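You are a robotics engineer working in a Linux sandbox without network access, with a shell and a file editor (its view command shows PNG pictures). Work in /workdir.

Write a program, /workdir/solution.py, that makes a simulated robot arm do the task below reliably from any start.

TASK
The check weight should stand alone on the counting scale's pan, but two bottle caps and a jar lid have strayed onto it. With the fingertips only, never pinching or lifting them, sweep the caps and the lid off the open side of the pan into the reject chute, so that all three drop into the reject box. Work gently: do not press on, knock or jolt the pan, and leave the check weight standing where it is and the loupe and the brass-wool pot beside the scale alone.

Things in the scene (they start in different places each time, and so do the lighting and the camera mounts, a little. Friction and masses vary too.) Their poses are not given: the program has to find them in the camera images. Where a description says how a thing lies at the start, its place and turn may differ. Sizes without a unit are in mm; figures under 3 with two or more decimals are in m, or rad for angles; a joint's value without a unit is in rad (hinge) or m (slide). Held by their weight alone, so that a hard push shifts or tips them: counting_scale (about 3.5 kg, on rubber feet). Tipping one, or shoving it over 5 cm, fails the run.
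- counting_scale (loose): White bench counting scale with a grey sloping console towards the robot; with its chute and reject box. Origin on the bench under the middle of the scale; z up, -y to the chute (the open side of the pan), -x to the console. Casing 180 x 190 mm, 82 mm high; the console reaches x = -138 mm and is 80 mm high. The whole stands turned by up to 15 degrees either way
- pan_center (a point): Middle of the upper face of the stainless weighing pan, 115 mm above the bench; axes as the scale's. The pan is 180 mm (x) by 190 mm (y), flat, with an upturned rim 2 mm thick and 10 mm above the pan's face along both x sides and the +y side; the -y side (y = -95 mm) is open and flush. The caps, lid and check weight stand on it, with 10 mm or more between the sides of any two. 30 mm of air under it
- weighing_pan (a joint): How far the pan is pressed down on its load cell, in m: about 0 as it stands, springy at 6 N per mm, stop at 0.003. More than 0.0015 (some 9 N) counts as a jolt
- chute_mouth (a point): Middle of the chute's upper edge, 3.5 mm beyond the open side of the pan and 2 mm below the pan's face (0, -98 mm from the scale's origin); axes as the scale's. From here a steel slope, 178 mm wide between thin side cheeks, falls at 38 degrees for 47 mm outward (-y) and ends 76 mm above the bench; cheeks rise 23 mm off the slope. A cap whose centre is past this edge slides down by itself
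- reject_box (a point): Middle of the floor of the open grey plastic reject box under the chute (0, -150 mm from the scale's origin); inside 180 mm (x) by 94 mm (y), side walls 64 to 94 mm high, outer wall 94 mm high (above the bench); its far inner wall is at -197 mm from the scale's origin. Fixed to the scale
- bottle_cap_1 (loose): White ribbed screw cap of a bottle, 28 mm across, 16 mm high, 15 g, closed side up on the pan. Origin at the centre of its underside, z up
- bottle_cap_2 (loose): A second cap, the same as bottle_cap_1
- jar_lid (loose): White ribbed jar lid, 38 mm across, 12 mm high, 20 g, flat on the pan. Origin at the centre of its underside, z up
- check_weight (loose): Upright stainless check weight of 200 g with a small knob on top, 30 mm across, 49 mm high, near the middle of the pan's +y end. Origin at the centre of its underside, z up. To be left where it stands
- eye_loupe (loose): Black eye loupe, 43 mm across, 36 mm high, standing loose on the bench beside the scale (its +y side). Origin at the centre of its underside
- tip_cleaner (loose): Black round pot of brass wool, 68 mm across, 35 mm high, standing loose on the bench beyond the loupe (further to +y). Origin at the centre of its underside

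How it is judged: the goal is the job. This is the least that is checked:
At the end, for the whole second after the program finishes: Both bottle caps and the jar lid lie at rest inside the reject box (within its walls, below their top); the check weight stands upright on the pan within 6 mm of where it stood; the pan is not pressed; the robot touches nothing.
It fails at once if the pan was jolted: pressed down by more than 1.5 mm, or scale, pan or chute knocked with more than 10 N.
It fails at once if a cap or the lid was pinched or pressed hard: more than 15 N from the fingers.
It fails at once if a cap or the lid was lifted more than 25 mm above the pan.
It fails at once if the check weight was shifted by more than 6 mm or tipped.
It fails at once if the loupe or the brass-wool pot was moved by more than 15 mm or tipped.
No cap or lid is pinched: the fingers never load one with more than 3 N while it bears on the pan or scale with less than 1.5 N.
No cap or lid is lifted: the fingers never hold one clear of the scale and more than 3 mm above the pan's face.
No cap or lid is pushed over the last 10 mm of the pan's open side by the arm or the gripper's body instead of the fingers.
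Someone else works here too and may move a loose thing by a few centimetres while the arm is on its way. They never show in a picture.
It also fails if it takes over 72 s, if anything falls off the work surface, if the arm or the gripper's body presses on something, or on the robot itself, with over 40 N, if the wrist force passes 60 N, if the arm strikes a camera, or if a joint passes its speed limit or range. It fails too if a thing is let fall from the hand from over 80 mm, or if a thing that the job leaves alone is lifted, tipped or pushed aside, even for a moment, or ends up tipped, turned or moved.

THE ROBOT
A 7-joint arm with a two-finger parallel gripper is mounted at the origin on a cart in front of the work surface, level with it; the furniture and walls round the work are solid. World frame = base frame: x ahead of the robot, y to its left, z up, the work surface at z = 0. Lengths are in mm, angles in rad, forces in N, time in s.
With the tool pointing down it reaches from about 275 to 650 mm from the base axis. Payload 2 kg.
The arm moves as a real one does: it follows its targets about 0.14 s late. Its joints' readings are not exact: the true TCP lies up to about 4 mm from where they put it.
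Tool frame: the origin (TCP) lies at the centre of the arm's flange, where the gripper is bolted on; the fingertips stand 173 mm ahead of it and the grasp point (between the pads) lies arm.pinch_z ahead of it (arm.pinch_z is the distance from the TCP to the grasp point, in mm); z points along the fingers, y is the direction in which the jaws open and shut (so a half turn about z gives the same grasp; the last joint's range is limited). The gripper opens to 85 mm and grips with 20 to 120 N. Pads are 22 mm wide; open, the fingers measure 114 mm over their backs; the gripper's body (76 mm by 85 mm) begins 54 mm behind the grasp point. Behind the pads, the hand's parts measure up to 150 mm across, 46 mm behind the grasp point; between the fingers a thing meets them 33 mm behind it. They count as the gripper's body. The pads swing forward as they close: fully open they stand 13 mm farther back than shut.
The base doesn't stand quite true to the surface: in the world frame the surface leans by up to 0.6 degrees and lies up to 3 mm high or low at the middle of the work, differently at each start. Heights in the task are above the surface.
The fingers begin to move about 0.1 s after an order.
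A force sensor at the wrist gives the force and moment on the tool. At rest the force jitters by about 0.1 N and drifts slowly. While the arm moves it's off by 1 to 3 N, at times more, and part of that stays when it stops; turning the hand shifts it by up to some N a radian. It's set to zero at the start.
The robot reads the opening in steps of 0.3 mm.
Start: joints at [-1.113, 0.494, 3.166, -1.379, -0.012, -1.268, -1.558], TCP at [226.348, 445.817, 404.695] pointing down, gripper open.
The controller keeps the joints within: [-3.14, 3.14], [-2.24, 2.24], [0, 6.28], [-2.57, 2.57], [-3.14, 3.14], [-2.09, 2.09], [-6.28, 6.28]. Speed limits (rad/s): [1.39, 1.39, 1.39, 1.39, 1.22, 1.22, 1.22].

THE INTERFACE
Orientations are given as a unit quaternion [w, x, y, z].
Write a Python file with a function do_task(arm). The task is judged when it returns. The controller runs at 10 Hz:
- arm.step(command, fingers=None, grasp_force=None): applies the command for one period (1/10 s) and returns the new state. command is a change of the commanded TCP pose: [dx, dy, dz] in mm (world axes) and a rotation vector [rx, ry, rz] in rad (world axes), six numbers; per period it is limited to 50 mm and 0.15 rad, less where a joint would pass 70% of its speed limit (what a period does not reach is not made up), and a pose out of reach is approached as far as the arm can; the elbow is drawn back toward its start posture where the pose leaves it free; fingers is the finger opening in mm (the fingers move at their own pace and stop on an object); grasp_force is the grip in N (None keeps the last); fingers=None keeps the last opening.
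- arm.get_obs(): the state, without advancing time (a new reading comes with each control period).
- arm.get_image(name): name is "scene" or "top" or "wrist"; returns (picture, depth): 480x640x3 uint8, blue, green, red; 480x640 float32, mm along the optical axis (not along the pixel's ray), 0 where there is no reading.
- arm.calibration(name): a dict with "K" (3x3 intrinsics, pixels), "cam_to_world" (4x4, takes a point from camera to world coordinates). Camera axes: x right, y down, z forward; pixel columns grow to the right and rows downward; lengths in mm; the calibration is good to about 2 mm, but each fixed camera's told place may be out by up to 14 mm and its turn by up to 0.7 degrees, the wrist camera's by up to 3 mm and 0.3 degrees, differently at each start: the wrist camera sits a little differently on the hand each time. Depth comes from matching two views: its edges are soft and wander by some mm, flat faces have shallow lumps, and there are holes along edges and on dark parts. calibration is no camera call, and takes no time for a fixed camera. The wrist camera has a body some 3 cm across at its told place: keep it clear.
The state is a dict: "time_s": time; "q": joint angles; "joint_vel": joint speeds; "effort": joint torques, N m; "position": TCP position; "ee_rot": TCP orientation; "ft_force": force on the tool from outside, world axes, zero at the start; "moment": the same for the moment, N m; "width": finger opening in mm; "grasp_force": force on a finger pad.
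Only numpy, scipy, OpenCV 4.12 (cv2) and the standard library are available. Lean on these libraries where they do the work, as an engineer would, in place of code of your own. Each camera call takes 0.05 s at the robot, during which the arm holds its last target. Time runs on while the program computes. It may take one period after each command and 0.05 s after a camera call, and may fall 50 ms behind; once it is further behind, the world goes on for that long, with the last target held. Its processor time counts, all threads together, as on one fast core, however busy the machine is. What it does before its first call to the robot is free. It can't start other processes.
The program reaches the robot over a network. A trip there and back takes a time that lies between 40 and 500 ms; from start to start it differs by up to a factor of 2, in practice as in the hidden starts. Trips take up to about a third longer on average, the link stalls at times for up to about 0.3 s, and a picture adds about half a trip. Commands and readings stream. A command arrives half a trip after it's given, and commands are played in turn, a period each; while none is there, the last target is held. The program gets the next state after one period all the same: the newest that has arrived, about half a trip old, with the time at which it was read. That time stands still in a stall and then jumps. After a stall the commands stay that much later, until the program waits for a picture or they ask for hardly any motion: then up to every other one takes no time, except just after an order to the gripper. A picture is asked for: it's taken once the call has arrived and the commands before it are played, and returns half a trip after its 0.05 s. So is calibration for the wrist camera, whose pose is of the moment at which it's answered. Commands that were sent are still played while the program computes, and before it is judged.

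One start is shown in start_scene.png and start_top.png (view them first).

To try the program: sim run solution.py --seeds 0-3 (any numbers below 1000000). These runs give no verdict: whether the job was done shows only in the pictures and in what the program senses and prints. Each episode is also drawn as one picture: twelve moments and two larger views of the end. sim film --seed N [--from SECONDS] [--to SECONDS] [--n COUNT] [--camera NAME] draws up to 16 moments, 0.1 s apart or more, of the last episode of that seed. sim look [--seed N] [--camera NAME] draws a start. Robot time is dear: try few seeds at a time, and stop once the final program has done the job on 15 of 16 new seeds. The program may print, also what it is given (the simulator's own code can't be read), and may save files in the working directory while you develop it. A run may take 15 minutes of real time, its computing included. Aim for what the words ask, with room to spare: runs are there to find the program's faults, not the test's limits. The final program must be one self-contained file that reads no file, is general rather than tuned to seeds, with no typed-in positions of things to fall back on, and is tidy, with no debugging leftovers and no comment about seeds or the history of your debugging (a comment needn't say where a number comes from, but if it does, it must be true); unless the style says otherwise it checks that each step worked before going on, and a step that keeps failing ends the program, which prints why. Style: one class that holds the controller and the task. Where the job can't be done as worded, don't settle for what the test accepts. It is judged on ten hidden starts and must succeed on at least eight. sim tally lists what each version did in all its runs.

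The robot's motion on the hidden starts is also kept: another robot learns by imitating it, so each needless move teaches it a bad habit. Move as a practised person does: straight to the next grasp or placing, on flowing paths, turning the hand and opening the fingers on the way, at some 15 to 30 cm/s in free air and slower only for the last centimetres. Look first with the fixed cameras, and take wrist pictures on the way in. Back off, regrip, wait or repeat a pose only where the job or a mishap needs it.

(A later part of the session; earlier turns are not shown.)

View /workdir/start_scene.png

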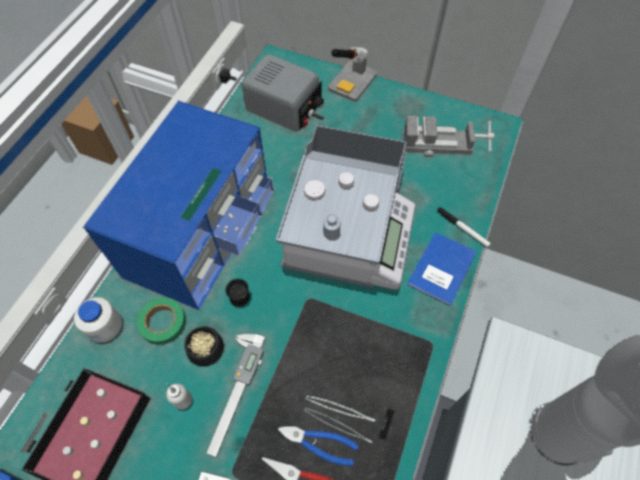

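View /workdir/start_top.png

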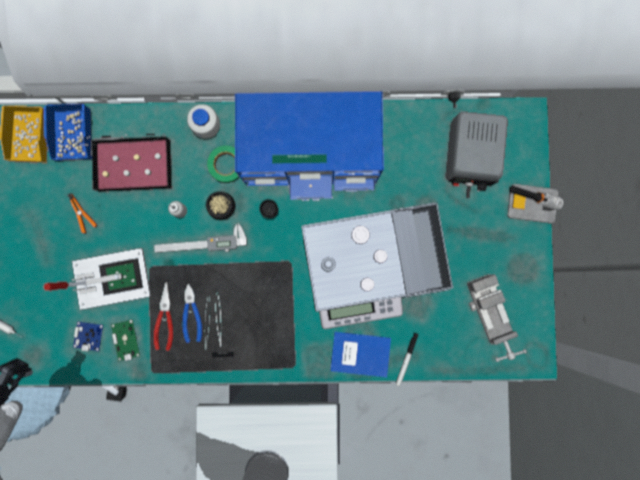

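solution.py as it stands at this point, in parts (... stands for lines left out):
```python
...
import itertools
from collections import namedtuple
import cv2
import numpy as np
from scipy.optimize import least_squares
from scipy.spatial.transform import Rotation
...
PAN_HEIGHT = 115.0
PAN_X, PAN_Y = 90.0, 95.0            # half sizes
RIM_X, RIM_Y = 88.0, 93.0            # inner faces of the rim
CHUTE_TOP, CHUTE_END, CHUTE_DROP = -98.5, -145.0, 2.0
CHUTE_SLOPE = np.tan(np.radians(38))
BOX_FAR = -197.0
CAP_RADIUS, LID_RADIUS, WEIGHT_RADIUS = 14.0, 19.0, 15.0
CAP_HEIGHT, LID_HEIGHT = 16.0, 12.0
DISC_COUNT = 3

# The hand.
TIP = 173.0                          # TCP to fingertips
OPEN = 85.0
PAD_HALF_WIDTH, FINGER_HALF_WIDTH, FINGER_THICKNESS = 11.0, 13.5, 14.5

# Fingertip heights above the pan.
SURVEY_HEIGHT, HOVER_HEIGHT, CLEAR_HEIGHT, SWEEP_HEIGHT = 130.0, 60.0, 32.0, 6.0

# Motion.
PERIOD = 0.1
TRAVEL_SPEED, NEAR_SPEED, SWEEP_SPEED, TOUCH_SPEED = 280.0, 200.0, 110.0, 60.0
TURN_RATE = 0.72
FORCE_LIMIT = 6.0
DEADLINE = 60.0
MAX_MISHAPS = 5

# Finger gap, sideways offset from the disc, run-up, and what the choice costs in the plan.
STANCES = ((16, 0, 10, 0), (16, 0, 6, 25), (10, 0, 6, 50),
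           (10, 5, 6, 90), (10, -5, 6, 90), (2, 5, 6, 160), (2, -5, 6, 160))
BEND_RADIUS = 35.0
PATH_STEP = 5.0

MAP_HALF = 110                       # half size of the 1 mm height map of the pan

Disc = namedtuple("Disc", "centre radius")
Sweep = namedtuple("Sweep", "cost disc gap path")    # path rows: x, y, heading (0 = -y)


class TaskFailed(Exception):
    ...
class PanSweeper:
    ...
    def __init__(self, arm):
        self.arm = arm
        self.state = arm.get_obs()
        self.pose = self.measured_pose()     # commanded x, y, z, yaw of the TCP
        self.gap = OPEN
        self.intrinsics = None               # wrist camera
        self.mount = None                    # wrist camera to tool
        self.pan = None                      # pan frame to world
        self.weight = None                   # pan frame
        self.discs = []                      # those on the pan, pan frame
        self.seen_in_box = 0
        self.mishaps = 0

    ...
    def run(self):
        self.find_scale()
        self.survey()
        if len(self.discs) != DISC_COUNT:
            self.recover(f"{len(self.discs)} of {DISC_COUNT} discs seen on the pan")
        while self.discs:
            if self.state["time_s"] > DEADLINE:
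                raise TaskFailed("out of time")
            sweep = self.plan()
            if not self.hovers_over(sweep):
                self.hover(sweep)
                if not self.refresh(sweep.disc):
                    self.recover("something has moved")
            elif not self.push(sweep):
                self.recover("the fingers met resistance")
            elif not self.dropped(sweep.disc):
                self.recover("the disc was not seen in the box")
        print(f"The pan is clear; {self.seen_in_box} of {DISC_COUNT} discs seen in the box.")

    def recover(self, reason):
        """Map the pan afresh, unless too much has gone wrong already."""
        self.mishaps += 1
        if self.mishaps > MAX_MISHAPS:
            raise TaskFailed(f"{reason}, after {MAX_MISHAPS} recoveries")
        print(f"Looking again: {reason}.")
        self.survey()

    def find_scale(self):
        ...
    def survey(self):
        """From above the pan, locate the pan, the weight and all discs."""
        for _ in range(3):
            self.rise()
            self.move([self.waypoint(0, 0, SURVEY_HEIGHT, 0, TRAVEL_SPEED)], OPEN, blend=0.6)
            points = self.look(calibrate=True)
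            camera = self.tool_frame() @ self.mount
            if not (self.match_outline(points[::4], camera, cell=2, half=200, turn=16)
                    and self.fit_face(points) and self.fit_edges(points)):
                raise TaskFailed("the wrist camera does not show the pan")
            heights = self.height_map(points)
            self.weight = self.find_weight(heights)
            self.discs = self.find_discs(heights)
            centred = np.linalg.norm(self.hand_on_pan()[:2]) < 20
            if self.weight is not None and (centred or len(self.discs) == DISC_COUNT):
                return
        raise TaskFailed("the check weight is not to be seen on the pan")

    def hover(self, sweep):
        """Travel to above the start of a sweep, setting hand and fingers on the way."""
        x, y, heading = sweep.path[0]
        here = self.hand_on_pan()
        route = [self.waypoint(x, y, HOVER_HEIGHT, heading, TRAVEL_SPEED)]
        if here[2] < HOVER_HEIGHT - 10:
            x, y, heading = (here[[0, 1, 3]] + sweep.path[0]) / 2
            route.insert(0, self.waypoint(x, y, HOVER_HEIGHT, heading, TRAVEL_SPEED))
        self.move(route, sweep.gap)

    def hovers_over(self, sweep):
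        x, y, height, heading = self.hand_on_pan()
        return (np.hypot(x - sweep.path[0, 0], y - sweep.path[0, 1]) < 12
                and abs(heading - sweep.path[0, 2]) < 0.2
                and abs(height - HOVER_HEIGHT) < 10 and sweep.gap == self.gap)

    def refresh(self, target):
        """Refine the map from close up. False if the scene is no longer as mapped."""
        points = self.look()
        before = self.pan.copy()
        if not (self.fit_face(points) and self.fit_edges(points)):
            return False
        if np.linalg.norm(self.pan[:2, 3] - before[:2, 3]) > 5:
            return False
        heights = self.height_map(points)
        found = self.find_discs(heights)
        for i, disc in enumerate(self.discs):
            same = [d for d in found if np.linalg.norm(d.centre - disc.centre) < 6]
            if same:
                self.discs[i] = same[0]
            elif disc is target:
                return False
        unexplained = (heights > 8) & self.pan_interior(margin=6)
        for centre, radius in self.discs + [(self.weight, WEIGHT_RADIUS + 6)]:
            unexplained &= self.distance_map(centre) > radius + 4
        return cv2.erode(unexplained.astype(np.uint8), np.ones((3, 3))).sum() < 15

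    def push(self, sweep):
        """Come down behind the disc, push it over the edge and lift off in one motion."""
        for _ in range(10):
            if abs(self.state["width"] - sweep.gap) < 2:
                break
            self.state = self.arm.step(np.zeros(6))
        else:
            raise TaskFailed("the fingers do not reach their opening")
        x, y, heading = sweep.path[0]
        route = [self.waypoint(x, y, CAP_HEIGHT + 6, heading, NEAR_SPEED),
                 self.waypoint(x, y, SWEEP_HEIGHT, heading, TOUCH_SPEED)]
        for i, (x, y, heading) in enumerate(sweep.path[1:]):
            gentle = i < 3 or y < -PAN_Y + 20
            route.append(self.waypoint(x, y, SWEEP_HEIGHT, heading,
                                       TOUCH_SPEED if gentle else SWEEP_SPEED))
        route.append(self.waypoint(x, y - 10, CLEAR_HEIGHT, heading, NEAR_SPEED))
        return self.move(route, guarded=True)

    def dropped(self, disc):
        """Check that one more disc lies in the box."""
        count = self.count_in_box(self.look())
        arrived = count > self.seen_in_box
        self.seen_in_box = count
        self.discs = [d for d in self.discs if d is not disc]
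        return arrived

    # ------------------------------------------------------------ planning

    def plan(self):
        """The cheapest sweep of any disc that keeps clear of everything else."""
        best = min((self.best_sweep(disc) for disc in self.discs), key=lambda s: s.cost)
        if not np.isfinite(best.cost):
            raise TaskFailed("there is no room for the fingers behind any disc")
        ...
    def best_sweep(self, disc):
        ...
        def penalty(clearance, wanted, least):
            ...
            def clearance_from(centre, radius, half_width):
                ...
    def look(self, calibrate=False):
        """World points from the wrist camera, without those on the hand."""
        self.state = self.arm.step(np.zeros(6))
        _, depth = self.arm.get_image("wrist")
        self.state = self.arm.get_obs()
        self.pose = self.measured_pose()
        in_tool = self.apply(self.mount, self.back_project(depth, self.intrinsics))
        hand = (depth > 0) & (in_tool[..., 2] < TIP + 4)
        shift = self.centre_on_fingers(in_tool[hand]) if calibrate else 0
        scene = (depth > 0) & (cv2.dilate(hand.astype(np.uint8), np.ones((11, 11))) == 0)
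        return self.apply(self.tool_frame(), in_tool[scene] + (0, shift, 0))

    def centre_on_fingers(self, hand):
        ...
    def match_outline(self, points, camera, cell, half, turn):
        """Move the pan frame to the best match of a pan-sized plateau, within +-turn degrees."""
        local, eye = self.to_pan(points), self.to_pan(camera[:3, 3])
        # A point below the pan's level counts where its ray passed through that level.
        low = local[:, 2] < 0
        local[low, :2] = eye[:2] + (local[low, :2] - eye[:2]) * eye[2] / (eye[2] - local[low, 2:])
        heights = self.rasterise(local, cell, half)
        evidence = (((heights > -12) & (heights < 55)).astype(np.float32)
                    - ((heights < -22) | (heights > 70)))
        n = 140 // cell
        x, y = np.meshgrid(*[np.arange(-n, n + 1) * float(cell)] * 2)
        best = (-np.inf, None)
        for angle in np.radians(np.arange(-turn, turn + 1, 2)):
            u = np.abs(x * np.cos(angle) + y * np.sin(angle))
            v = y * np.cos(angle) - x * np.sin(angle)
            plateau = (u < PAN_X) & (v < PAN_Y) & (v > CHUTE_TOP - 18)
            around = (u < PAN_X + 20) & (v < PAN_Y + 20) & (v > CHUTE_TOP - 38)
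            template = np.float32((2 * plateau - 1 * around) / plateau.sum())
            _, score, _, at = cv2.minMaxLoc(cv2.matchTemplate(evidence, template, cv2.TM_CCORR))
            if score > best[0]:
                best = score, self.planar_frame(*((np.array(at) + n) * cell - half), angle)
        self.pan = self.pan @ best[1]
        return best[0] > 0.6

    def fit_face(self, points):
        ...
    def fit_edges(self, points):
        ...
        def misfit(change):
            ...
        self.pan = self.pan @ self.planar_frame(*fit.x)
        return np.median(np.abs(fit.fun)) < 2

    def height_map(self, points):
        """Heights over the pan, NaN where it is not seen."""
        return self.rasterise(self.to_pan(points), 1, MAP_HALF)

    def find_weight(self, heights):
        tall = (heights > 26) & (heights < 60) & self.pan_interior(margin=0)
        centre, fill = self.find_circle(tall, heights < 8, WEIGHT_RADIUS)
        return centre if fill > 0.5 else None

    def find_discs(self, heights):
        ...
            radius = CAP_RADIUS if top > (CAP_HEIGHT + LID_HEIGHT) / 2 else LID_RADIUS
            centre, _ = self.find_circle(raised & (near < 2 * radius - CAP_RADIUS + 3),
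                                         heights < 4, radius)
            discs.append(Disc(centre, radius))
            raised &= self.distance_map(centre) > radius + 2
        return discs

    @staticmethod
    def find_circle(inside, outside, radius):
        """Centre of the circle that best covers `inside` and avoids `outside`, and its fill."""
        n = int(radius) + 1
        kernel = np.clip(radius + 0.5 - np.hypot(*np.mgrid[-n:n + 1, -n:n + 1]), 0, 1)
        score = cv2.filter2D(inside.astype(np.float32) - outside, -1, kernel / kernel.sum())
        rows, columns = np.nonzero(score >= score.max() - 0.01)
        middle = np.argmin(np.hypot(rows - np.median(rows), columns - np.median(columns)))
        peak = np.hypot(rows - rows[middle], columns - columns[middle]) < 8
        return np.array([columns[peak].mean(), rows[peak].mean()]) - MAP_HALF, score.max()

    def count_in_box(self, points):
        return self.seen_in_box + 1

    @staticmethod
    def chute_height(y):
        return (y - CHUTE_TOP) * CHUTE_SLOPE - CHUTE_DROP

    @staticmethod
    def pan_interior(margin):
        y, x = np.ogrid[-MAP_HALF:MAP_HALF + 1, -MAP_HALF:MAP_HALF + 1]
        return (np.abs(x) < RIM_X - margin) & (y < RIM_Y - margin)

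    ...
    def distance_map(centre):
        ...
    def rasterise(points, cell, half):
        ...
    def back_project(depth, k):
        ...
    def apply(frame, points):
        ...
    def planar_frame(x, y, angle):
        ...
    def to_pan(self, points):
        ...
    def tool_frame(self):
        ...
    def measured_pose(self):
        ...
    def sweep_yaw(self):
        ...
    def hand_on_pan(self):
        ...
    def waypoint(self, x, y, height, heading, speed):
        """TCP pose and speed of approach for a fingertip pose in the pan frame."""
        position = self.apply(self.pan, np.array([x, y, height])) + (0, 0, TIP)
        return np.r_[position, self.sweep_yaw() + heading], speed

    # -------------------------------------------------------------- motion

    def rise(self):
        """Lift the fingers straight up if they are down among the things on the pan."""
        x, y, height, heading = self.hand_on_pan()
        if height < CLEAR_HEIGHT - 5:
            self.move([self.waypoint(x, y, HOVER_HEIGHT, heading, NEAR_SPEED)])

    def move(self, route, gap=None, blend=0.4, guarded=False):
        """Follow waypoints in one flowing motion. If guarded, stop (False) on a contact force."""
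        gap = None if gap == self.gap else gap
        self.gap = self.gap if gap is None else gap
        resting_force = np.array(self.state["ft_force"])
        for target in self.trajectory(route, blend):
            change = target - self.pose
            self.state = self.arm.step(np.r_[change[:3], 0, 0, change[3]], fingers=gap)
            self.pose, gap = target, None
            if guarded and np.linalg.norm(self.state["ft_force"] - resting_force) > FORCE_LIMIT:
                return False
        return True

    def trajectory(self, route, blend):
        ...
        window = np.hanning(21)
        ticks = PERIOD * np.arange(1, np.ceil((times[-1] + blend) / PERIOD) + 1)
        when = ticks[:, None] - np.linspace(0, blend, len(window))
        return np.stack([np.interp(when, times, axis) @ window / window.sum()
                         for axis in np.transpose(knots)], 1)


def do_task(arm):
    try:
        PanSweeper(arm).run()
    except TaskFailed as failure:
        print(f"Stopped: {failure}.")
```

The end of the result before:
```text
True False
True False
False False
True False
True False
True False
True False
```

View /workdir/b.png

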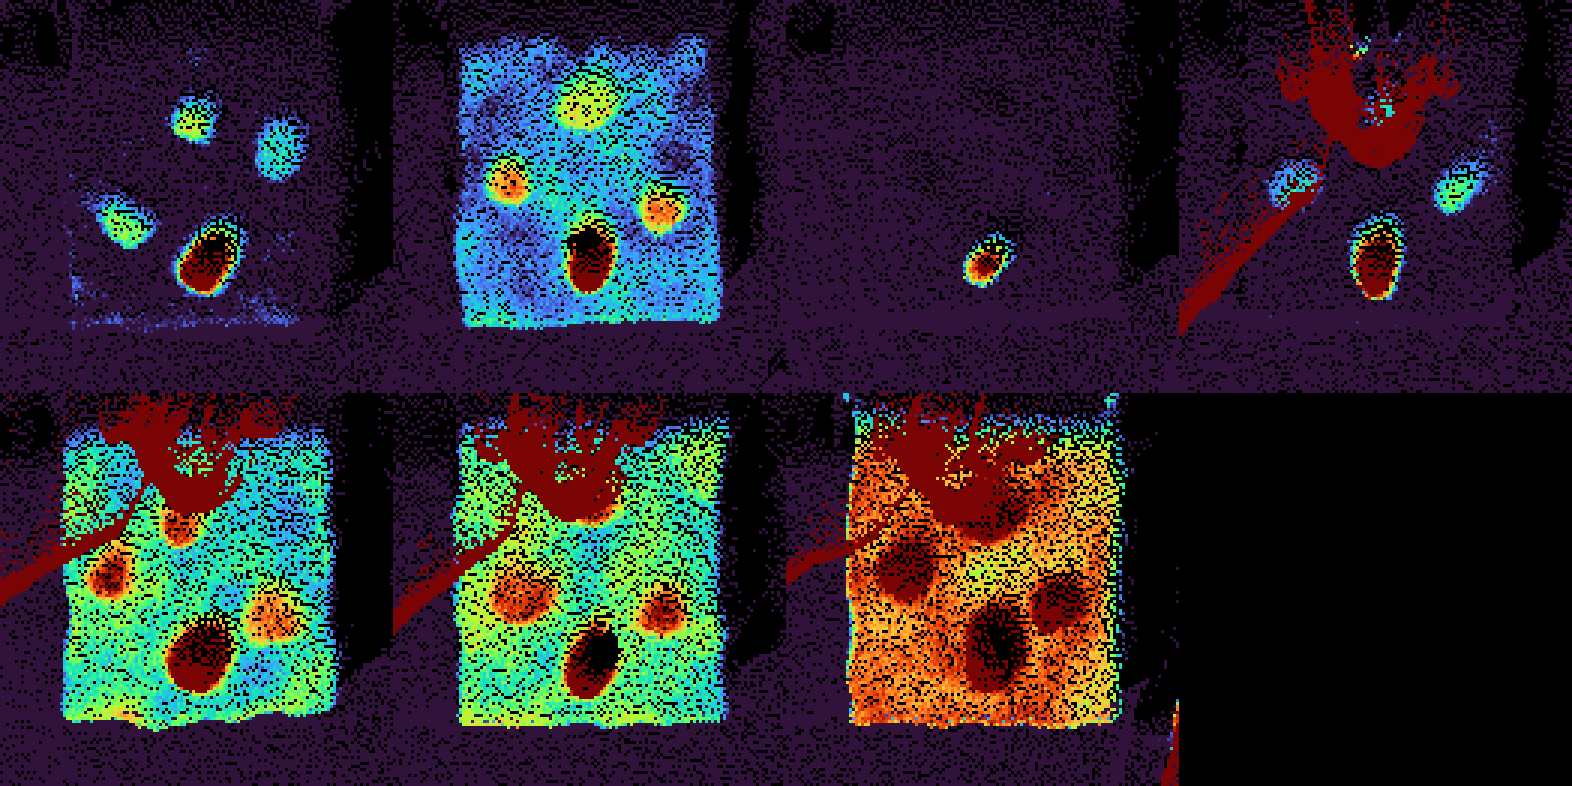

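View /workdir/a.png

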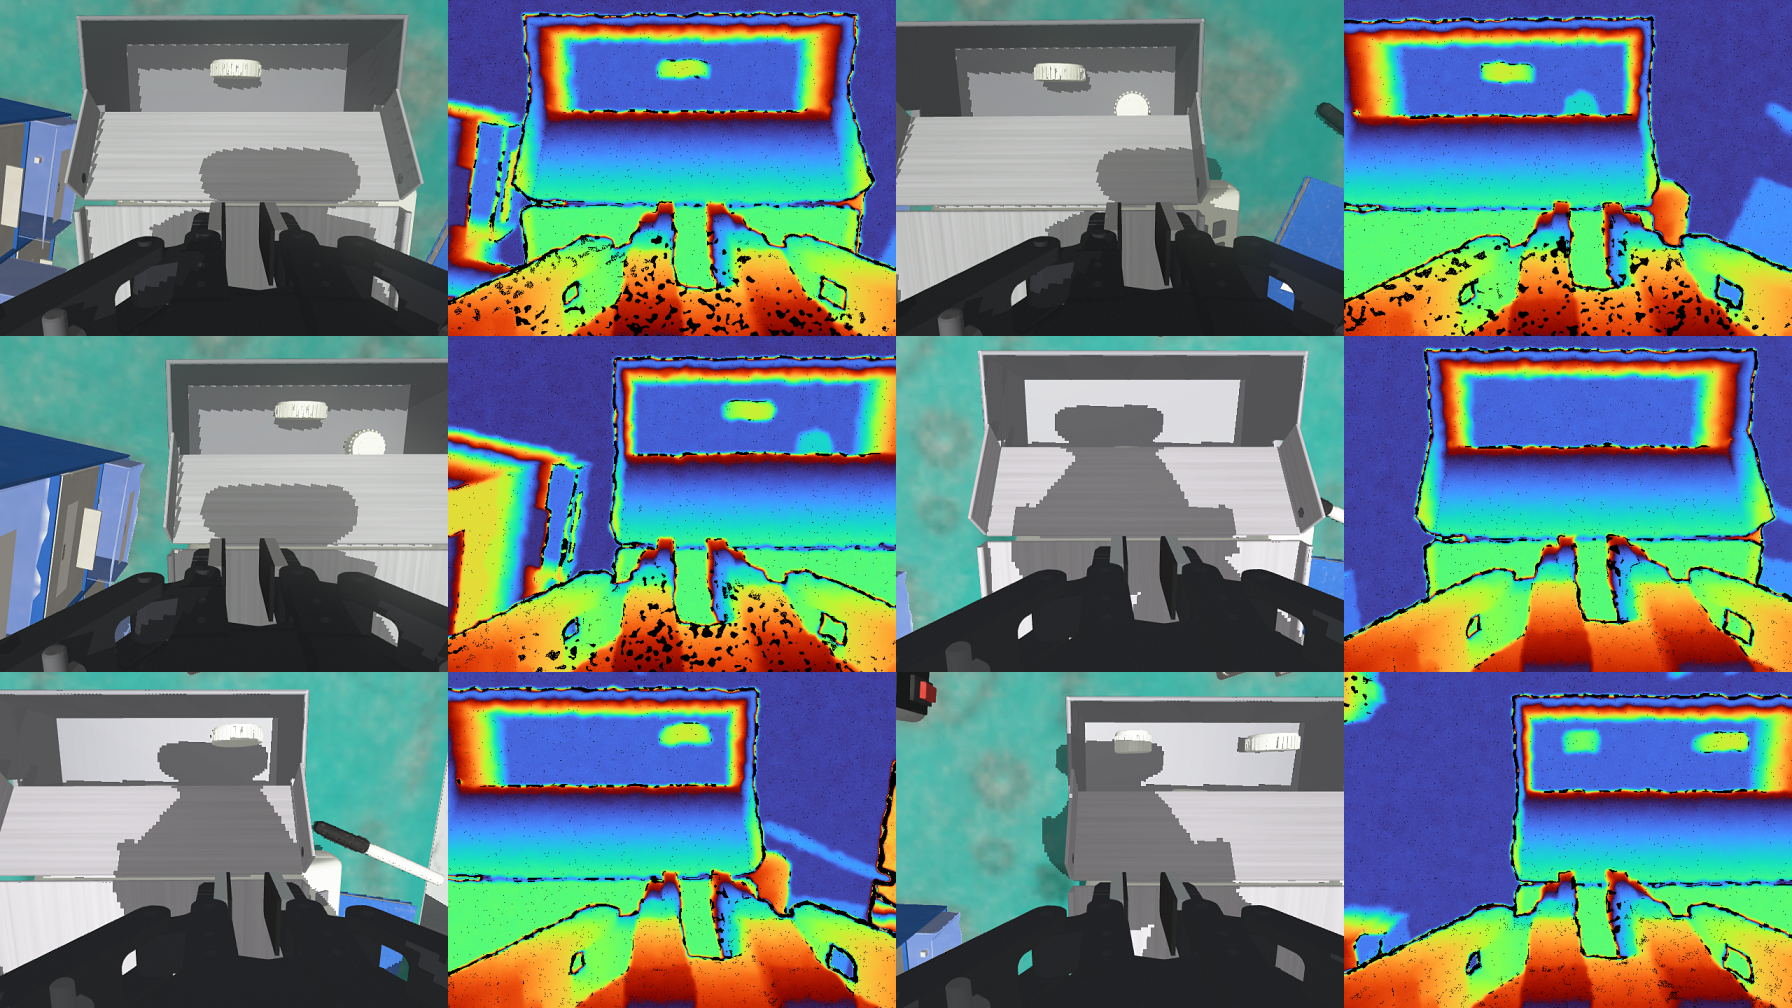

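```bash
cd /workdir; python3 - <<'E'
s=open('solution.py').read()
def rep(a,b):
    global s
    assert s.count(a)==1,a
    s=s.replace(a,b)
def between(a,b,new):
    global s
    i=s.index(a);j=s.index(b,i);s=s[:i]+new+s[j:]
rep('''SURVEY_HEIGHT, HOVER_HEIGHT, CLEAR_HEIGHT, SWEEP_HEIGHT = 130.0, 60.0, 32.0, 6.0
''','''SURVEY_HEIGHT, HOVER_HEIGHT, CLEAR_HEIGHT, SWEEP_HEIGHT = 130.0, 60.0, 30.0, 6.0

# Fingertip x, y and height from which the camera sees both the whole pan and the box.
FINAL_VIEW = (0.0, -58.0, 190.0)
''')
rep("MAP_HALF = 110                       # half size of the 1 mm height map of the pan","MAP_HALF = 150                       # half size of the 1 mm height map of pan and chute")
rep("        self.seen_in_box = 0\n","        self.picture = None                  # latest wrist picture, grey\n")
between("        while self.discs:","    def recover",'''        while True:
            if self.state["time_s"] > DEADLINE:
                raise TaskFailed("out of time")
            if self.discs:
                self.advance()
            elif self.job_done():
                break
            else:
                self.recover("something is left on the pan or the chute")
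        self.wait_for_rest()
        print("Done: the check weight stands alone on the pan and the chute is empty.")

    def advance(self):
        """Take the next step towards sweeping off a disc, and check it."""
        sweep = self.plan()
        if not self.hovers_over(sweep):
            self.hover(sweep)
            if not self.refresh(sweep.disc):
                self.recover("the pan is not as it was mapped")
        elif not self.push(sweep):
            self.recover("the fingers met resistance")
        elif self.discs and self.has_strays(self.height_map(self.look())):
            self.recover("a disc did not go down the chute")

''')
rep('''            camera = self.tool_frame() @ self.mount
''','''            camera = self.tool_frame() @ self.mount
            local = self.to_pan(points[::4])
            self.pan[2, 3] += np.median(local[(np.abs(local[:, :2]) < 60).all(1), 2])
''')
between("        here = self.hand_on_pan()\n        route","    def hovers_over",'''        self.rise()
        self.move([self.waypoint(x, y, HOVER_HEIGHT, heading, TRAVEL_SPEED)], sweep.gap)

''')
between("        unexplained = (heights > 8)","    def push",'''        return not self.has_strays(heights)

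''')
between("        route.append(self.waypoint(x, y - 10","    # ------------------------------------------------------------ planning",'''        route.append(self.waypoint(x, y, CLEAR_HEIGHT, heading, NEAR_SPEED))
        self.discs = [d for d in self.discs if d is not sweep.disc]
        if self.discs:
            route.append(self.waypoint(x, y + 20, HOVER_HEIGHT, heading, NEAR_SPEED))
            return self.move(route, guarded=True)
        route.append(self.waypoint(*FINAL_VIEW, 0, TRAVEL_SPEED))
        return self.move(route, OPEN, guarded=True)

    def job_done(self):
        """Check that the weight stands where it stood, and alone."""
        if np.linalg.norm(self.hand_on_pan()[:3] - FINAL_VIEW) > 10:
            self.move([self.waypoint(*FINAL_VIEW, 0, TRAVEL_SPEED)], OPEN)
        points = self.look()
        if not (self.fit_face(points) and self.fit_edges(points)):
            return False
        heights = self.height_map(points)
        weight = self.find_weight(heights)
        if weight is None or np.linalg.norm(weight - self.weight) > 6:
            print("The check weight is not where it was last seen.")
            return False
        return not self.has_strays(heights)

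    def wait_for_rest(self):
        """A disc that lands on its edge may roll: watch the box until nothing moves."""
        corners = np.array([(x, y, -PAN_HEIGHT) for x, y in (
            (-PAN_X, CHUTE_END), (PAN_X, CHUTE_END), (PAN_X, BOX_FAR), (-PAN_X, BOX_FAR))])
        camera = self.tool_frame() @ self.mount
        pixels = self.apply(np.linalg.inv(camera) @ self.pan, corners) @ self.intrinsics.T
        floor = np.zeros(self.picture.shape, np.uint8)
        cv2.fillConvexPoly(floor, np.int32(pixels[:, :2] / pixels[:, 2:]), 1)
        floor = cv2.dilate(floor, np.ones((15, 15))) > 0
        give_up = min(self.state["time_s"] + 12, DEADLINE + 8)
        while self.state["time_s"] < give_up:
            before = self.picture
            self.hold(3)
            self.look()
            change = cv2.GaussianBlur(self.picture - before, (0, 0), 1.5)
            if np.count_nonzero(np.abs(change[floor]) > 15) < 15:
                return
        raise TaskFailed("the pan is clear, but something still moves in the box")

''')
rep("            self.state = self.arm.step(np.zeros(6))\n        else","            self.hold(1)\n        else")
rep('''        self.state = self.arm.step(np.zeros(6))
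        _, depth = self.arm.get_image("wrist")
''','''        self.hold(1)
        picture, depth = self.arm.get_image("wrist")
        self.picture = np.float32(cv2.cvtColor(picture, cv2.COLOR_BGR2GRAY))
''')
rep("(heights > -12) &","(heights > -15) &")
between('''        """Heights over the pan, NaN''',"    def find_weight",'''        """Heights over the pan and the chute, NaN where they are not seen."""
        local = self.to_pan(points)
        local[:, 2] -= np.minimum(self.chute_height(local[:, 1]), 0)
        return self.rasterise(local, 1, MAP_HALF)

    def has_strays(self, heights):
        """Whether anything but the mapped things stands out from the pan or the chute."""
        strays = (heights > 8) & self.pan_interior(margin=6)
        for centre, radius in self.discs + [(self.weight, WEIGHT_RADIUS + 6)]:
            strays &= self.distance_map(centre) > radius + 4
        return cv2.erode(strays.astype(np.uint8), np.ones((3, 3))).sum() >= 15

''')
between("    def count_in_box","    @staticmethod\n    def chute_height","")
rep("return (np.abs(x) < RIM_X - margin) & (y < RIM_Y - margin)","return (np.abs(x) < RIM_X - margin) & (y < RIM_Y - margin) & (y > CHUTE_END + margin)")
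rep('''        if height < CLEAR_HEIGHT - 5:
''','''        if height < HOVER_HEIGHT - 5:
''')
rep('''    def rise(self):''','''    def hold(self, periods):
        for _ in range(periods):
            self.state = self.arm.step(np.zeros(6))

    def rise(self):''')
between('''        """Follow waypoints in one''',"            if guarded and",'''        """Follow waypoints in one flowing motion; if guarded, stop on contact and return False.

        The fingers are set to `gap` as soon as they are clear of the pan after the lowest point.
        """
        resting_force = np.array(self.state["ft_force"])
        targets = self.trajectory(route, blend)
        low = np.flatnonzero(self.to_pan(targets[:, :3])[:, 2] - TIP < CLEAR_HEIGHT)
        order_at = low[-1] + 1 if len(low) else 0
        for i, target in enumerate(targets):
            fingers = None
            if i == order_at and gap not in (None, self.gap):
                fingers = self.gap = gap
            change = target - self.pose
            self.state = self.arm.step(np.r_[change[:3], 0, 0, change[3]], fingers=fingers)
            self.pose = target
''')
open('solution.py','w').write(s)
m=open('mkdev.py').read()
i=m.index("    def dropped");j=m.index("def do_task(arm):\n    spy")
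m=m[:i]+'''    def job_done(s):
        w=s.weight;r=super().job_done();s.show(f'done {r}');return r
    def find_weight(s,h): r=super().find_weight(h);print('   weight',r);return r
    def wait_for_rest(s):
        t=s.state['time_s'];k=len(s.arm.pics);super().wait_for_rest();print('   rest after',round(s.state['time_s']-t,1),len(s.arm.pics)-k)
        s.hold(6);s.look()
        print('   later change',(abs(cv2.GaussianBlur(s.picture-np.float32(cv2.cvtColor(s.arm.pics[-2]['im'],6)),(0,0),1.5))[:100]>15).sum())
'''+m[j:]
open('mkdev.py','w').write(m)
E
python3 mkdev.py touch; sim run dev.py --seeds 2,4-10 | grep -v drawn
```

```text
seed 2: ran (26.49 s, 0.38 s of it while the program computed)
  peaks (forces smoothed over 0.04 s; joint_speed as a share of its limit): {'wrist_N': 1.78, 'joint_speed': 0.69}
  printed:
    0.0 top pan [ 475.  -215.   126.9] -10.0 w None []
       weight [ 2.  55.5]
    4.3 survey pan [ 464.  -215.9  112.6] -11.4 w [ 2.  55.5] [([-51.5, 11.0], 19), ([51.7, 8.3], 14), ([-3.0, -46.0], 14)]
    5.8 refresh True pan [ 464.7 -216.1  112.6] -11.3 w [ 2.  55.5] [([-51.5, 10.5], 19), ([51.5, 7.5], 14), ([-2.3, -45.7], 14)]
       push [ -2.3 -45.7] gap 16 cost 65 head [0. 0.]
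       TOUCH at 1.18 0.8111211224634799
       minh 1.0 dF [0.9 1.3 2.1]
    14.2 refresh True pan [ 464.8 -217.   113. ] -11.3 w [ 2.  55.5] [([-50.5, 11.5], 19), ([51.0, 8.8], 14)]
       push [51.   8.8] gap 16 cost 121 head [0. 0.]
       minh 5.9 dF [1.  1.1 1.4]
    18.9 refresh True pan [ 463.8 -216.4  112. ] -11.4 w [ 2.  55.5] [([-51.5, 12.0], 19)]
       push [-51.5  12. ] gap 16 cost 131 head [0. 0.]
       minh 5.7 dF [1.3 1.4 1.3]
       weight [ 2.  55.5]
    22.6 done True pan [ 463.2 -215.9  112.7] -11.3 w [ 2.  55.5] []
       rest after 1.5 2
       later change 0
    Done: the check weight stands alone on the pan and the chute is empty.
    /workdir/data/r14208979.pkl mount [-57.2  11.5  19.2]
seed 4: ran (36.58 s, 1.02 s of it while the program computed)
  peaks (forces smoothed over 0.04 s; joint_speed as a share of its limit): {'wrist_N': 1.79, 'joint_speed': 0.64}
  printed:
    0.0 top pan [ 490. -220.  111.] -10.0 w None []
       weight [ 4. 54.]
    4.5 survey pan [ 500.7 -224.2  115.6] -10.9 w [ 4. 54.] [([4.0, -48.0], 19), ([51.5, 14.5], 14), ([-51.3, -5.3], 14)]
    5.8 refresh True pan [ 501.2 -224.4  115.6] -11.2 w [ 4. 54.] [([4.3, -48.3], 19), ([51.5, 14.5], 14), ([-51.3, -6.0], 14)]
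       push [  4.3 -48.3] gap 16 cost 70 head [0. 0.]
       TOUCH at 2.54 0.9502608316684846
       minh 2.4 dF [0.8 0.7 3.1]
    13.4 refresh True pan [ 500.3 -224.7  115.1] -11.3 w [ 4. 54.] [([52.0, 15.3], 14), ([-51.0, -5.0], 14)]
       push [-51.  -5.] gap 16 cost 110 head [0. 0.]
       minh 5.7 dF [1.  1.3 1.5]
    18.0 refresh True pan [ 501.4 -226.1  115.8] -11.2 w [ 4. 54.] [([50.5, 15.0], 14)]
       push [50.5 15. ] gap 16 cost 140 head [-5. -5.]
       minh 6.0 dF [0.9 1.2 1.2]
       weight None
    The check weight is not where it was last seen.
    21.8 done False pan [ 499.5 -223.7  116. ] -11.5 w [ 4. 54.] []
    Looking again: something is left on the pan or the chute.
       weight [ 3.5 53.5]
    23.3 survey pan [ 500.7 -224.6  115.7] -11.0 w [ 3.5 53.5] []
       weight None
    The check weight is not where it was last seen.
    24.6 done False pan [ 500.1 -223.8  116.4] -11.6 w [ 3.5 53.5] []
    Looking again: something is left on the pan or the chute.
       weight [ 3.5 53. ]
    25.9 survey pan [ 500.9 -224.3  115.6] -11.0 w [ 3.5 53. ] []
       weight None
    The check weight is not where it was last seen.
    27.1 done False pan [ 500.  -223.9  116.3] -11.6 w [ 3.5 53. ] []
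    Looking again: something is left on the pan or the chute.
       weight [ 3. 53.]
    28.5 survey pan [ 501.  -224.4  115.6] -11.2 w [ 3. 53.] []
       weight None
    The check weight is not where it was last seen.
    29.7 done False pan [ 500.1 -223.7  116.4] -11.5 w [ 3. 53.] []
    Looking again: something is left on the pan or the chute.
       weight [ 3.5 53.5]
    31.1 survey pan [ 500.8 -224.4  115.6] -11.1 w [ 3.5 53.5] []
       weight None
    The check weight is not where it was last seen.
    32.3 done False pan [ 500.  -223.7  116.4] -11.4 w [ 3.5 53.5] []
    Looking again: something is left on the pan or the chute.
       weight [ 4.  53.5]
    33.8 survey pan [ 500.5 -224.4  115.6] -11.1 w [ 4.  53.5] []
       weight None
    The check weight is not where it was last seen.
    35.1 done False pan [ 500.  -223.9  116.3] -11.4 w [ 4.  53.5] []
    Stopped something is left on the pan or the chute, after 5 recoveries
    /workdir/data/r14220578.pkl mount [-57.2  10.9  19.2]
seed 5: ran (37.13 s, 0.84 s of it while the program computed)
  peaks (forces smoothed over 0.04 s; joint_speed as a share of its limit): {'wrist_N': 2.05, 'joint_speed': 0.63}
  printed:
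    0.0 top pan [ 475.  -170.   112.4] -6.0 w None []
       weight [-0.5 59. ]
    4.4 survey pan [ 472.3 -171.8  113.6] -5.5 w [-0.5 59. ] [([51.0, 23.5], 19), ([-55.5, -5.5], 14), ([-5.5, -40.0], 14)]
    5.6 refresh True pan [ 472.9 -171.   113. ] -5.6 w [-0.5 59. ] [([51.0, 23.5], 19), ([-56.5, -5.5], 14), ([-5.5, -39.5], 14)]
       push [ -5.5 -39.5] gap 16 cost 75 head [0. 0.]
       TOUCH at 0.79 1.2003346055941873
       minh 0.6 dF [0.6 1.1 2.5]
    14.2 refresh True pan [ 471.6 -173.2  112.7] -5.4 w [-0.5 59. ] [([51.5, 25.5], 19), ([-55.0, -2.5], 14)]
       push [-55.   -2.5] gap 16 cost 110 head [0. 0.]
       minh 5.8 dF [1.3 1.2 0.8]
    18.9 refresh True pan [ 472.8 -172.7  113.5] -5.7 w [-0.5 59. ] [([51.5, 24.0], 19)]
       push [51.5 24. ] gap 16 cost 141 head [0. 0.]
       minh 6.0 dF [2.  1.4 1.7]
       weight None
    The check weight is not where it was last seen.
    22.7 done False pan [ 471.6 -171.1  113.9] -5.9 w [-0.5 59. ] []
    Looking again: something is left on the pan or the chute.
       weight [ 0. 59.]
    24.1 survey pan [ 472.2 -172.1  113.6] -5.6 w [ 0. 59.] []
       weight None
    The check weight is not where it was last seen.
    25.4 done False pan [ 471.6 -170.6  114. ] -5.6 w [ 0. 59.] []
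    Looking again: something is left on the pan or the chute.
       weight [ 0.5 58.5]
    26.8 survey pan [ 472.5 -172.2  113.6] -5.5 w [ 0.5 58.5] []
       weight None
    The check weight is not where it was last seen.
    28.1 done False pan [ 471.9 -171.3  114.5] -5.7 w [ 0.5 58.5] []
    Looking again: something is left on the pan or the chute.
       weight [ 0.5 58.5]
    29.4 survey pan [ 472.3 -172.   113.5] -5.4 w [ 0.5 58.5] []
       weight None
    The check weight is not where it was last seen.
    30.6 done False pan [ 471.5 -171.   114.4] -5.8 w [ 0.5 58.5] []
    Looking again: something is left on the pan or the chute.
       weight [ 0. 59.]
    32.0 survey pan [ 472.2 -172.3  113.5] -5.5 w [ 0. 59.] []
       weight None
    The check weight is not where it was last seen.
    33.2 done False pan [ 471.4 -171.3  114.5] -5.8 w [ 0. 59.] []
    Looking again: something is left on the pan or the chute.
       weight [ 0. 59.]
    34.5 survey pan [ 472.6 -171.3  112.9] -5.7 w [ 0. 59.] []
       weight None
    The check weight is not where it was last seen.
    35.7 done False pan [ 471.7 -171.   114.3] -5.8 w [ 0. 59.] []
    Stopped something is left on the pan or the chute, after 5 recoveries
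    /workdir/data/r14220065.pkl mount [-57.2  12.   19.2]
seed 6: ran (38.12 s, 0.83 s of it while the program computed)
  peaks (forces smoothed over 0.04 s; joint_speed as a share of its limit): {'wrist_N': 2.15, 'joint_speed': 0.64}
  printed:
    0.0 top pan [ 450.  -215.   114.7] -6.0 w None []
       weight [-1.3 60.3]
    4.3 survey pan [ 451.1 -201.7  117.7] -2.9 w [-1.3 60.3] [([-48.0, 7.5], 19), ([2.5, -55.5], 14), ([48.0, 23.8], 14)]
    5.6 refresh True pan [ 451.6 -201.9  118. ] -3.0 w [-1.3 60.3] [([-48.0, 7.5], 19), ([2.0, -55.2], 14), ([48.0, 23.8], 14)]
       push [  2.  -55.2] gap 16 cost 60 head [0. 0.]
       TOUCH at -0.25 0.9116525077129252
       minh -0.4 dF [1.2 1.6 2.9]
    15.0 refresh True pan [ 451.9 -201.1  117.5] -3.0 w [-1.3 60.3] [([-48.0, 6.5], 19), ([48.8, 23.8], 14)]
       push [-48.    6.5] gap 16 cost 130 head [5. 5.]
       minh 5.9 dF [0.6 1.1 1.8]
    19.6 refresh True pan [ 452.4 -202.7  118.1] -3.3 w [-1.3 60.3] [([47.2, 24.4], 14)]
       push [47.2 24.4] gap 16 cost 139 head [0. 0.]
       minh 6.0 dF [0.8 1.9 2. ]
       weight None
    The check weight is not where it was last seen.
    23.4 done False pan [ 449.9 -200.8  117.9] -2.8 w [-1.3 60.3] []
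    Looking again: something is left on the pan or the chute.
       weight [-2.5 60. ]
    24.8 survey pan [ 451.6 -201.6  117.7] -3.3 w [-2.5 60. ] []
       weight None
    The check weight is not where it was last seen.
    26.2 done False pan [ 450.4 -200.8  117.7] -2.7 w [-2.5 60. ] []
    Looking again: something is left on the pan or the chute.
       weight [-2.  60.5]
    27.6 survey pan [ 451.6 -201.5  117.7] -3.2 w [-2.  60.5] []
       weight None
    The check weight is not where it was last seen.
    28.9 done False pan [ 450.2 -200.9  117.7] -3.0 w [-2.  60.5] []
    Looking again: something is left on the pan or the chute.
       weight [-2.3 59.7]
    30.3 survey pan [ 451.5 -201.5  117.6] -3.3 w [-2.3 59.7] []
       weight None
    The check weight is not where it was last seen.
    31.6 done False pan [ 450.2 -201.1  118. ] -2.9 w [-2.3 59.7] []
    Looking again: something is left on the pan or the chute.
       weight [-2.5 60. ]
    32.9 survey pan [ 451.7 -201.5  117.6] -3.2 w [-2.5 60. ] []
       weight None
    The check weight is not where it was last seen.
    34.1 done False pan [ 450.3 -201.1  118. ] -2.9 w [-2.5 60. ] []
    Looking again: something is left on the pan or the chute.
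       weight [-2.5 60. ]
    35.4 survey pan [ 451.4 -201.4  117.6] -3.3 w [-2.5 60. ] []
       weight None
    The check weight is not where it was last seen.
    36.7 done False pan [ 450.2 -201.   118. ] -2.8 w [-2.5 60. ] []
    Stopped something is left on the pan or the chute, after 5 recoveries
    /workdir/data/r14221323.pkl mount [-57.2  12.2  19.2]
seed 7: ran (36.58 s, 0.81 s of it while the program computed)
  peaks (forces smoothed over 0.04 s; joint_speed as a share of its limit): {'wrist_N': 2.01, 'joint_speed': 0.69}
  printed:
    0.0 top pan [ 455.  -220.   122.4] -6.0 w None []
       weight [ 1.3 61.3]
    4.3 survey pan [ 449.5 -214.3  114.2] -7.1 w [ 1.3 61.3] [([-53.5, 18.5], 19), ([50.5, -2.5], 14), ([3.5, -50.0], 14)]
    5.6 refresh True pan [ 449.8 -215.3  114.3] -7.1 w [ 1.3 61.3] [([-53.5, 18.5], 19), ([49.7, -2.3], 14), ([3.5, -49.0], 14)]
       push [  3.5 -49. ] gap 16 cost 65 head [0. 0.]
       TOUCH at 1.3 0.8869599458012998
       minh 1.1 dF [1.1 1.2 2.8]
    14.0 refresh True pan [ 450.6 -215.5  114.7] -7.6 w [ 1.3 61.3] [([-55.0, 18.0], 19), ([49.5, -2.5], 14)]
       push [49.5 -2.5] gap 16 cost 111 head [0. 0.]
       minh 5.9 dF [1.2 1.2 1.1]
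    18.5 refresh True pan [ 449.8 -213.8  113.9] -7.3 w [ 1.3 61.3] [([-53.7, 18.3], 19)]
       push [-53.7  18.3] gap 16 cost 136 head [0. 0.]
       minh 5.7 dF [1.5 1.3 2.1]
       weight None
    The check weight is not where it was last seen.
    22.4 done False pan [ 448.3 -214.1  114.1] -7.1 w [ 1.3 61.3] []
    Looking again: something is left on the pan or the chute.
       weight [ 1.5 62. ]
    23.8 survey pan [ 449.3 -214.6  114.1] -7.1 w [ 1.5 62. ] []
       weight None
    The check weight is not where it was last seen.
    25.0 done False pan [ 448.1 -214.2  114.4] -6.9 w [ 1.5 62. ] []
    Looking again: something is left on the pan or the chute.
       weight [ 1.5 61.5]
    26.3 survey pan [ 449.6 -214.6  114. ] -7.1 w [ 1.5 61.5] []
       weight None
    The check weight is not where it was last seen.
    27.5 done False pan [ 448.2 -214.3  114.5] -6.8 w [ 1.5 61.5] []
    Looking again: something is left on the pan or the chute.
       weight [ 1.5 61.5]
    28.8 survey pan [ 449.5 -214.5  114.1] -7.2 w [ 1.5 61.5] []
       weight None
    The check weight is not where it was last seen.
    30.0 done False pan [ 448.2 -214.2  114.6] -7.0 w [ 1.5 61.5] []
    Looking again: something is left on the pan or the chute.
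       weight [ 1.  61.5]
    31.3 survey pan [ 449.5 -214.6  114.1] -7.3 w [ 1.  61.5] []
       weight None
    The check weight is not where it was last seen.
    32.5 done False pan [ 448.2 -214.2  114.5] -6.9 w [ 1.  61.5] []
    Looking again: something is left on the pan or the chute.
       weight [ 1.5 61.5]
    33.9 survey pan [ 449.5 -214.6  114.1] -7.1 w [ 1.5 61.5] []
       weight None
    The check weight is not where it was last seen.
    35.1 done False pan [ 448.3 -214.1  114.5] -6.9 w [ 1.5 61.5] []
    Stopped something is left on the pan or the chute, after 5 recoveries
    /workdir/data/r14244320.pkl mount [-57.2  10.6  19.2]
seed 8: ran (37.93 s, 0.78 s of it while the program computed)
  peaks (forces smoothed over 0.04 s; joint_speed as a share of its limit): {'wrist_N': 2.04, 'joint_speed': 0.7}
  printed:
    0.0 top pan [ 450.  -210.   121.7] 8.0 w None []
       weight [ 1.3 57.3]
    4.9 survey pan [ 444.7 -197.7  114. ] 9.0 w [ 1.3 57.3] [([-48.5, -5.5], 19), ([-4.5, -49.5], 14), ([50.3, -15.3], 14)]
    6.2 refresh True pan [ 445.8 -198.4  114. ] 8.7 w [ 1.3 57.3] [([-48.6, -4.8], 19), ([-4.5, -48.0], 14), ([50.1, -14.8], 14)]
       push [ -4.5 -48. ] gap 16 cost 76 head [-10. -10.]
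       TOUCH at 1.01 0.8994053267007857
       minh 0.9 dF [1.1 0.9 2.7]
    14.9 refresh True pan [ 445.7 -198.   114.5] 8.7 w [ 1.3 57.3] [([-49.6, -6.2], 19), ([49.0, -15.5], 14)]
       push [ 49.  -15.5] gap 16 cost 100 head [0. 0.]
       minh 5.9 dF [0.9 1.8 1. ]
       lost [-3.9  3.1  0.2  0. ]
    19.5 refresh True pan [ 445.1 -197.6  113.5] 8.5 w [ 1.3 57.3] [([-49.0, -6.0], 19)]
       push [-49.  -6.] gap 16 cost 112 head [0. 0.]
       minh 5.8 dF [1.2 1.  1.7]
       weight None
    The check weight is not where it was last seen.
    23.2 done False pan [ 443.9 -197.8  114.3] 8.6 w [ 1.3 57.3] []
    Looking again: something is left on the pan or the chute.
       weight [ 1.7 57.7]
    24.6 survey pan [ 445.  -198.1  113.9] 9.0 w [ 1.7 57.7] []
       weight None
    The check weight is not where it was last seen.
    25.8 done False pan [ 444.2 -198.2  114.4] 8.6 w [ 1.7 57.7] []
    Looking again: something is left on the pan or the chute.
       weight [ 2.  57.5]
    27.2 survey pan [ 444.5 -197.4  112.9] 9.0 w [ 2.  57.5] []
       weight None
    The check weight is not where it was last seen.
    28.4 done False pan [ 444.  -198.2  114.4] 8.7 w [ 2.  57.5] []
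    Looking again: something is left on the pan or the chute.
       weight [ 1.5 58. ]
    29.8 survey pan [ 444.8 -198.1  113.9] 8.7 w [ 1.5 58. ] []
       weight None
    The check weight is not where it was last seen.
    31.1 done False pan [ 444.1 -198.   114.4] 8.8 w [ 1.5 58. ] []
    Looking again: something is left on the pan or the chute.
       weight [ 1.5 58. ]
    32.4 survey pan [ 444.7 -198.1  113.8] 8.9 w [ 1.5 58. ] []
       weight None
    The check weight is not where it was last seen.
    33.7 done False pan [ 443.9 -197.9  114.4] 8.7 w [ 1.5 58. ] []
    Looking again: something is left on the pan or the chute.
       weight [ 2.  58.5]
    35.1 survey pan [ 444.8 -198.1  113.8] 9.0 w [ 2.  58.5] []
       weight None
    The check weight is not where it was last seen.
    36.5 done False pan [ 444.  -198.   114.4] 8.8 w [ 2.  58.5] []
    Stopped something is left on the pan or the chute, after 5 recoveries
    /workdir/data/r14259322.pkl mount [-57.2  10.1  19.2]
seed 9: ran (27.17 s, 0.34 s of it while the program computed)
  peaks (forces smoothed over 0.04 s; joint_speed as a share of its limit): {'wrist_N': 1.52, 'joint_speed': 0.65}
  printed:
    0.0 top pan [ 500. -220.  115.] 6.0 w None []
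       weight [ 2.3 54.3]
    4.3 survey pan [ 483.  -224.   116.6] 8.5 w [ 2.3 54.3] [([48.0, 16.0], 19), ([-6.2, -49.4], 14), ([-50.0, 20.5], 14)]
    5.4 refresh True pan [ 483.3 -223.4  115.8] 8.2 w [ 2.3 54.3] [([48.0, 16.0], 19), ([-5.5, -49.5], 14), ([-50.0, 20.5], 14)]
       push [ -5.5 -49.5] gap 16 cost 65 head [0. 0.]
       TOUCH at -1.12 0.93855535822705
       minh -1.2 dF [0.9 1.2 2.2]
    15.2 refresh True pan [ 482.2 -223.5  115.6] 8.5 w [ 2.3 54.3] [([48.3, 16.7], 19), ([-49.5, 21.5], 14)]
       push [-49.5  21.5] gap 16 cost 135 head [0. 0.]
       minh 5.7 dF [1.1 1.3 1.8]
    19.9 refresh True pan [ 483.5 -224.6  116.4] 8.3 w [ 2.3 54.3] [([48.0, 17.0], 19)]
       push [48. 17.] gap 16 cost 143 head [-5. -5.]
       minh 6.0 dF [1.3 1.3 2. ]
       weight [ 1.3 54.3]
    23.5 done True pan [ 482.  -223.9  117.1] 8.6 w [ 2.3 54.3] []
       rest after 1.3 2
       later change 0
    Done: the check weight stands alone on the pan and the chute is empty.
    /workdir/data/r14247101.pkl mount [-57.2  12.3  19.2]
seed 10: ran (36.7 s, 0.88 s of it while the program computed)
  peaks (forces smoothed over 0.04 s; joint_speed as a share of its limit): {'wrist_N': 2.06, 'joint_speed': 0.63}
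  printed:
    0.0 top pan [ 490.  -220.   117.4] -6.0 w None []
       weight [-3.5 60. ]
    4.5 survey pan [ 488.5 -224.3  113. ] -9.5 w [-3.5 60. ] [([-52.5, -18.5], 19), ([-1.3, -40.7], 14), ([53.0, 13.5], 14)]
    6.0 refresh True pan [ 488.4 -224.7  113.1] -9.5 w [-3.5 60. ] [([-52.0, -18.5], 19), ([-0.8, -40.0], 14), ([52.5, 11.5], 14)]
       push [ -0.8 -40. ] gap 16 cost 75 head [0. 0.]
       TOUCH at 3.19 0.9442965947096341
       minh 3.0 dF [1.2 1.  2.2]
    13.3 refresh True pan [ 488.2 -224.9  112.9] -10.0 w [-3.5 60. ] [([-52.0, -18.0], 19), ([53.4, 13.8], 14)]
       push [-52. -18.] gap 16 cost 100 head [0. 0.]
       minh 5.8 dF [0.6 1.2 1.4]
    17.9 refresh True pan [ 489.  -225.7  113.5] -9.6 w [-3.5 60. ] [([52.5, 13.5], 14)]
       push [52.5 13.5] gap 16 cost 125 head [0. 0.]
       minh 6.0 dF [1.5 1.5 1.9]
       weight None
    The check weight is not where it was last seen.
    21.6 done False pan [ 487.4 -224.5  112.8] -9.4 w [-3.5 60. ] []
    Looking again: something is left on the pan or the chute.
       weight [-3.5 60.5]
    23.1 survey pan [ 488.7 -224.6  113.1] -9.7 w [-3.5 60.5] []
       weight None
    The check weight is not where it was last seen.
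    24.4 done False pan [ 487.5 -224.6  113.4] -9.2 w [-3.5 60.5] []
    Looking again: something is left on the pan or the chute.
       weight [-3.5 60.5]
    25.8 survey pan [ 488.7 -224.8  113. ] -9.7 w [-3.5 60.5] []
       weight None
    The check weight is not where it was last seen.
    27.2 done False pan [ 487.7 -224.4  113.3] -9.2 w [-3.5 60.5] []
    Looking again: something is left on the pan or the chute.
       weight [-3.5 61. ]
    28.6 survey pan [ 488.6 -223.9  112.4] -9.7 w [-3.5 61. ] []
       weight None
    The check weight is not where it was last seen.
    29.9 done False pan [ 487.4 -224.6  113.4] -9.2 w [-3.5 61. ] []
    Looking again: something is left on the pan or the chute.
       weight [-3.6 60.8]
    31.3 survey pan [ 488.5 -224.6  113. ] -9.6 w [-3.6 60.8] []
       weight None
    The check weight is not where it was last seen.
    32.6 done False pan [ 487.4 -224.4  113.3] -9.4 w [-3.6 60.8] []
    Looking again: something is left on the pan or the chute.
       weight [-4.  61.5]
    33.9 survey pan [ 488.7 -224.6  113. ] -9.8 w [-4.  61.5] []
       weight None
    The check weight is not where it was last seen.
    35.3 done False pan [ 487.4 -224.5  113.3] -9.0 w [-4.  61.5] []
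    Stopped something is left on the pan or the chute, after 5 recoveries
    /workdir/data/r14252831.pkl mount [-57.2   9.4  19.2]
8 run
```

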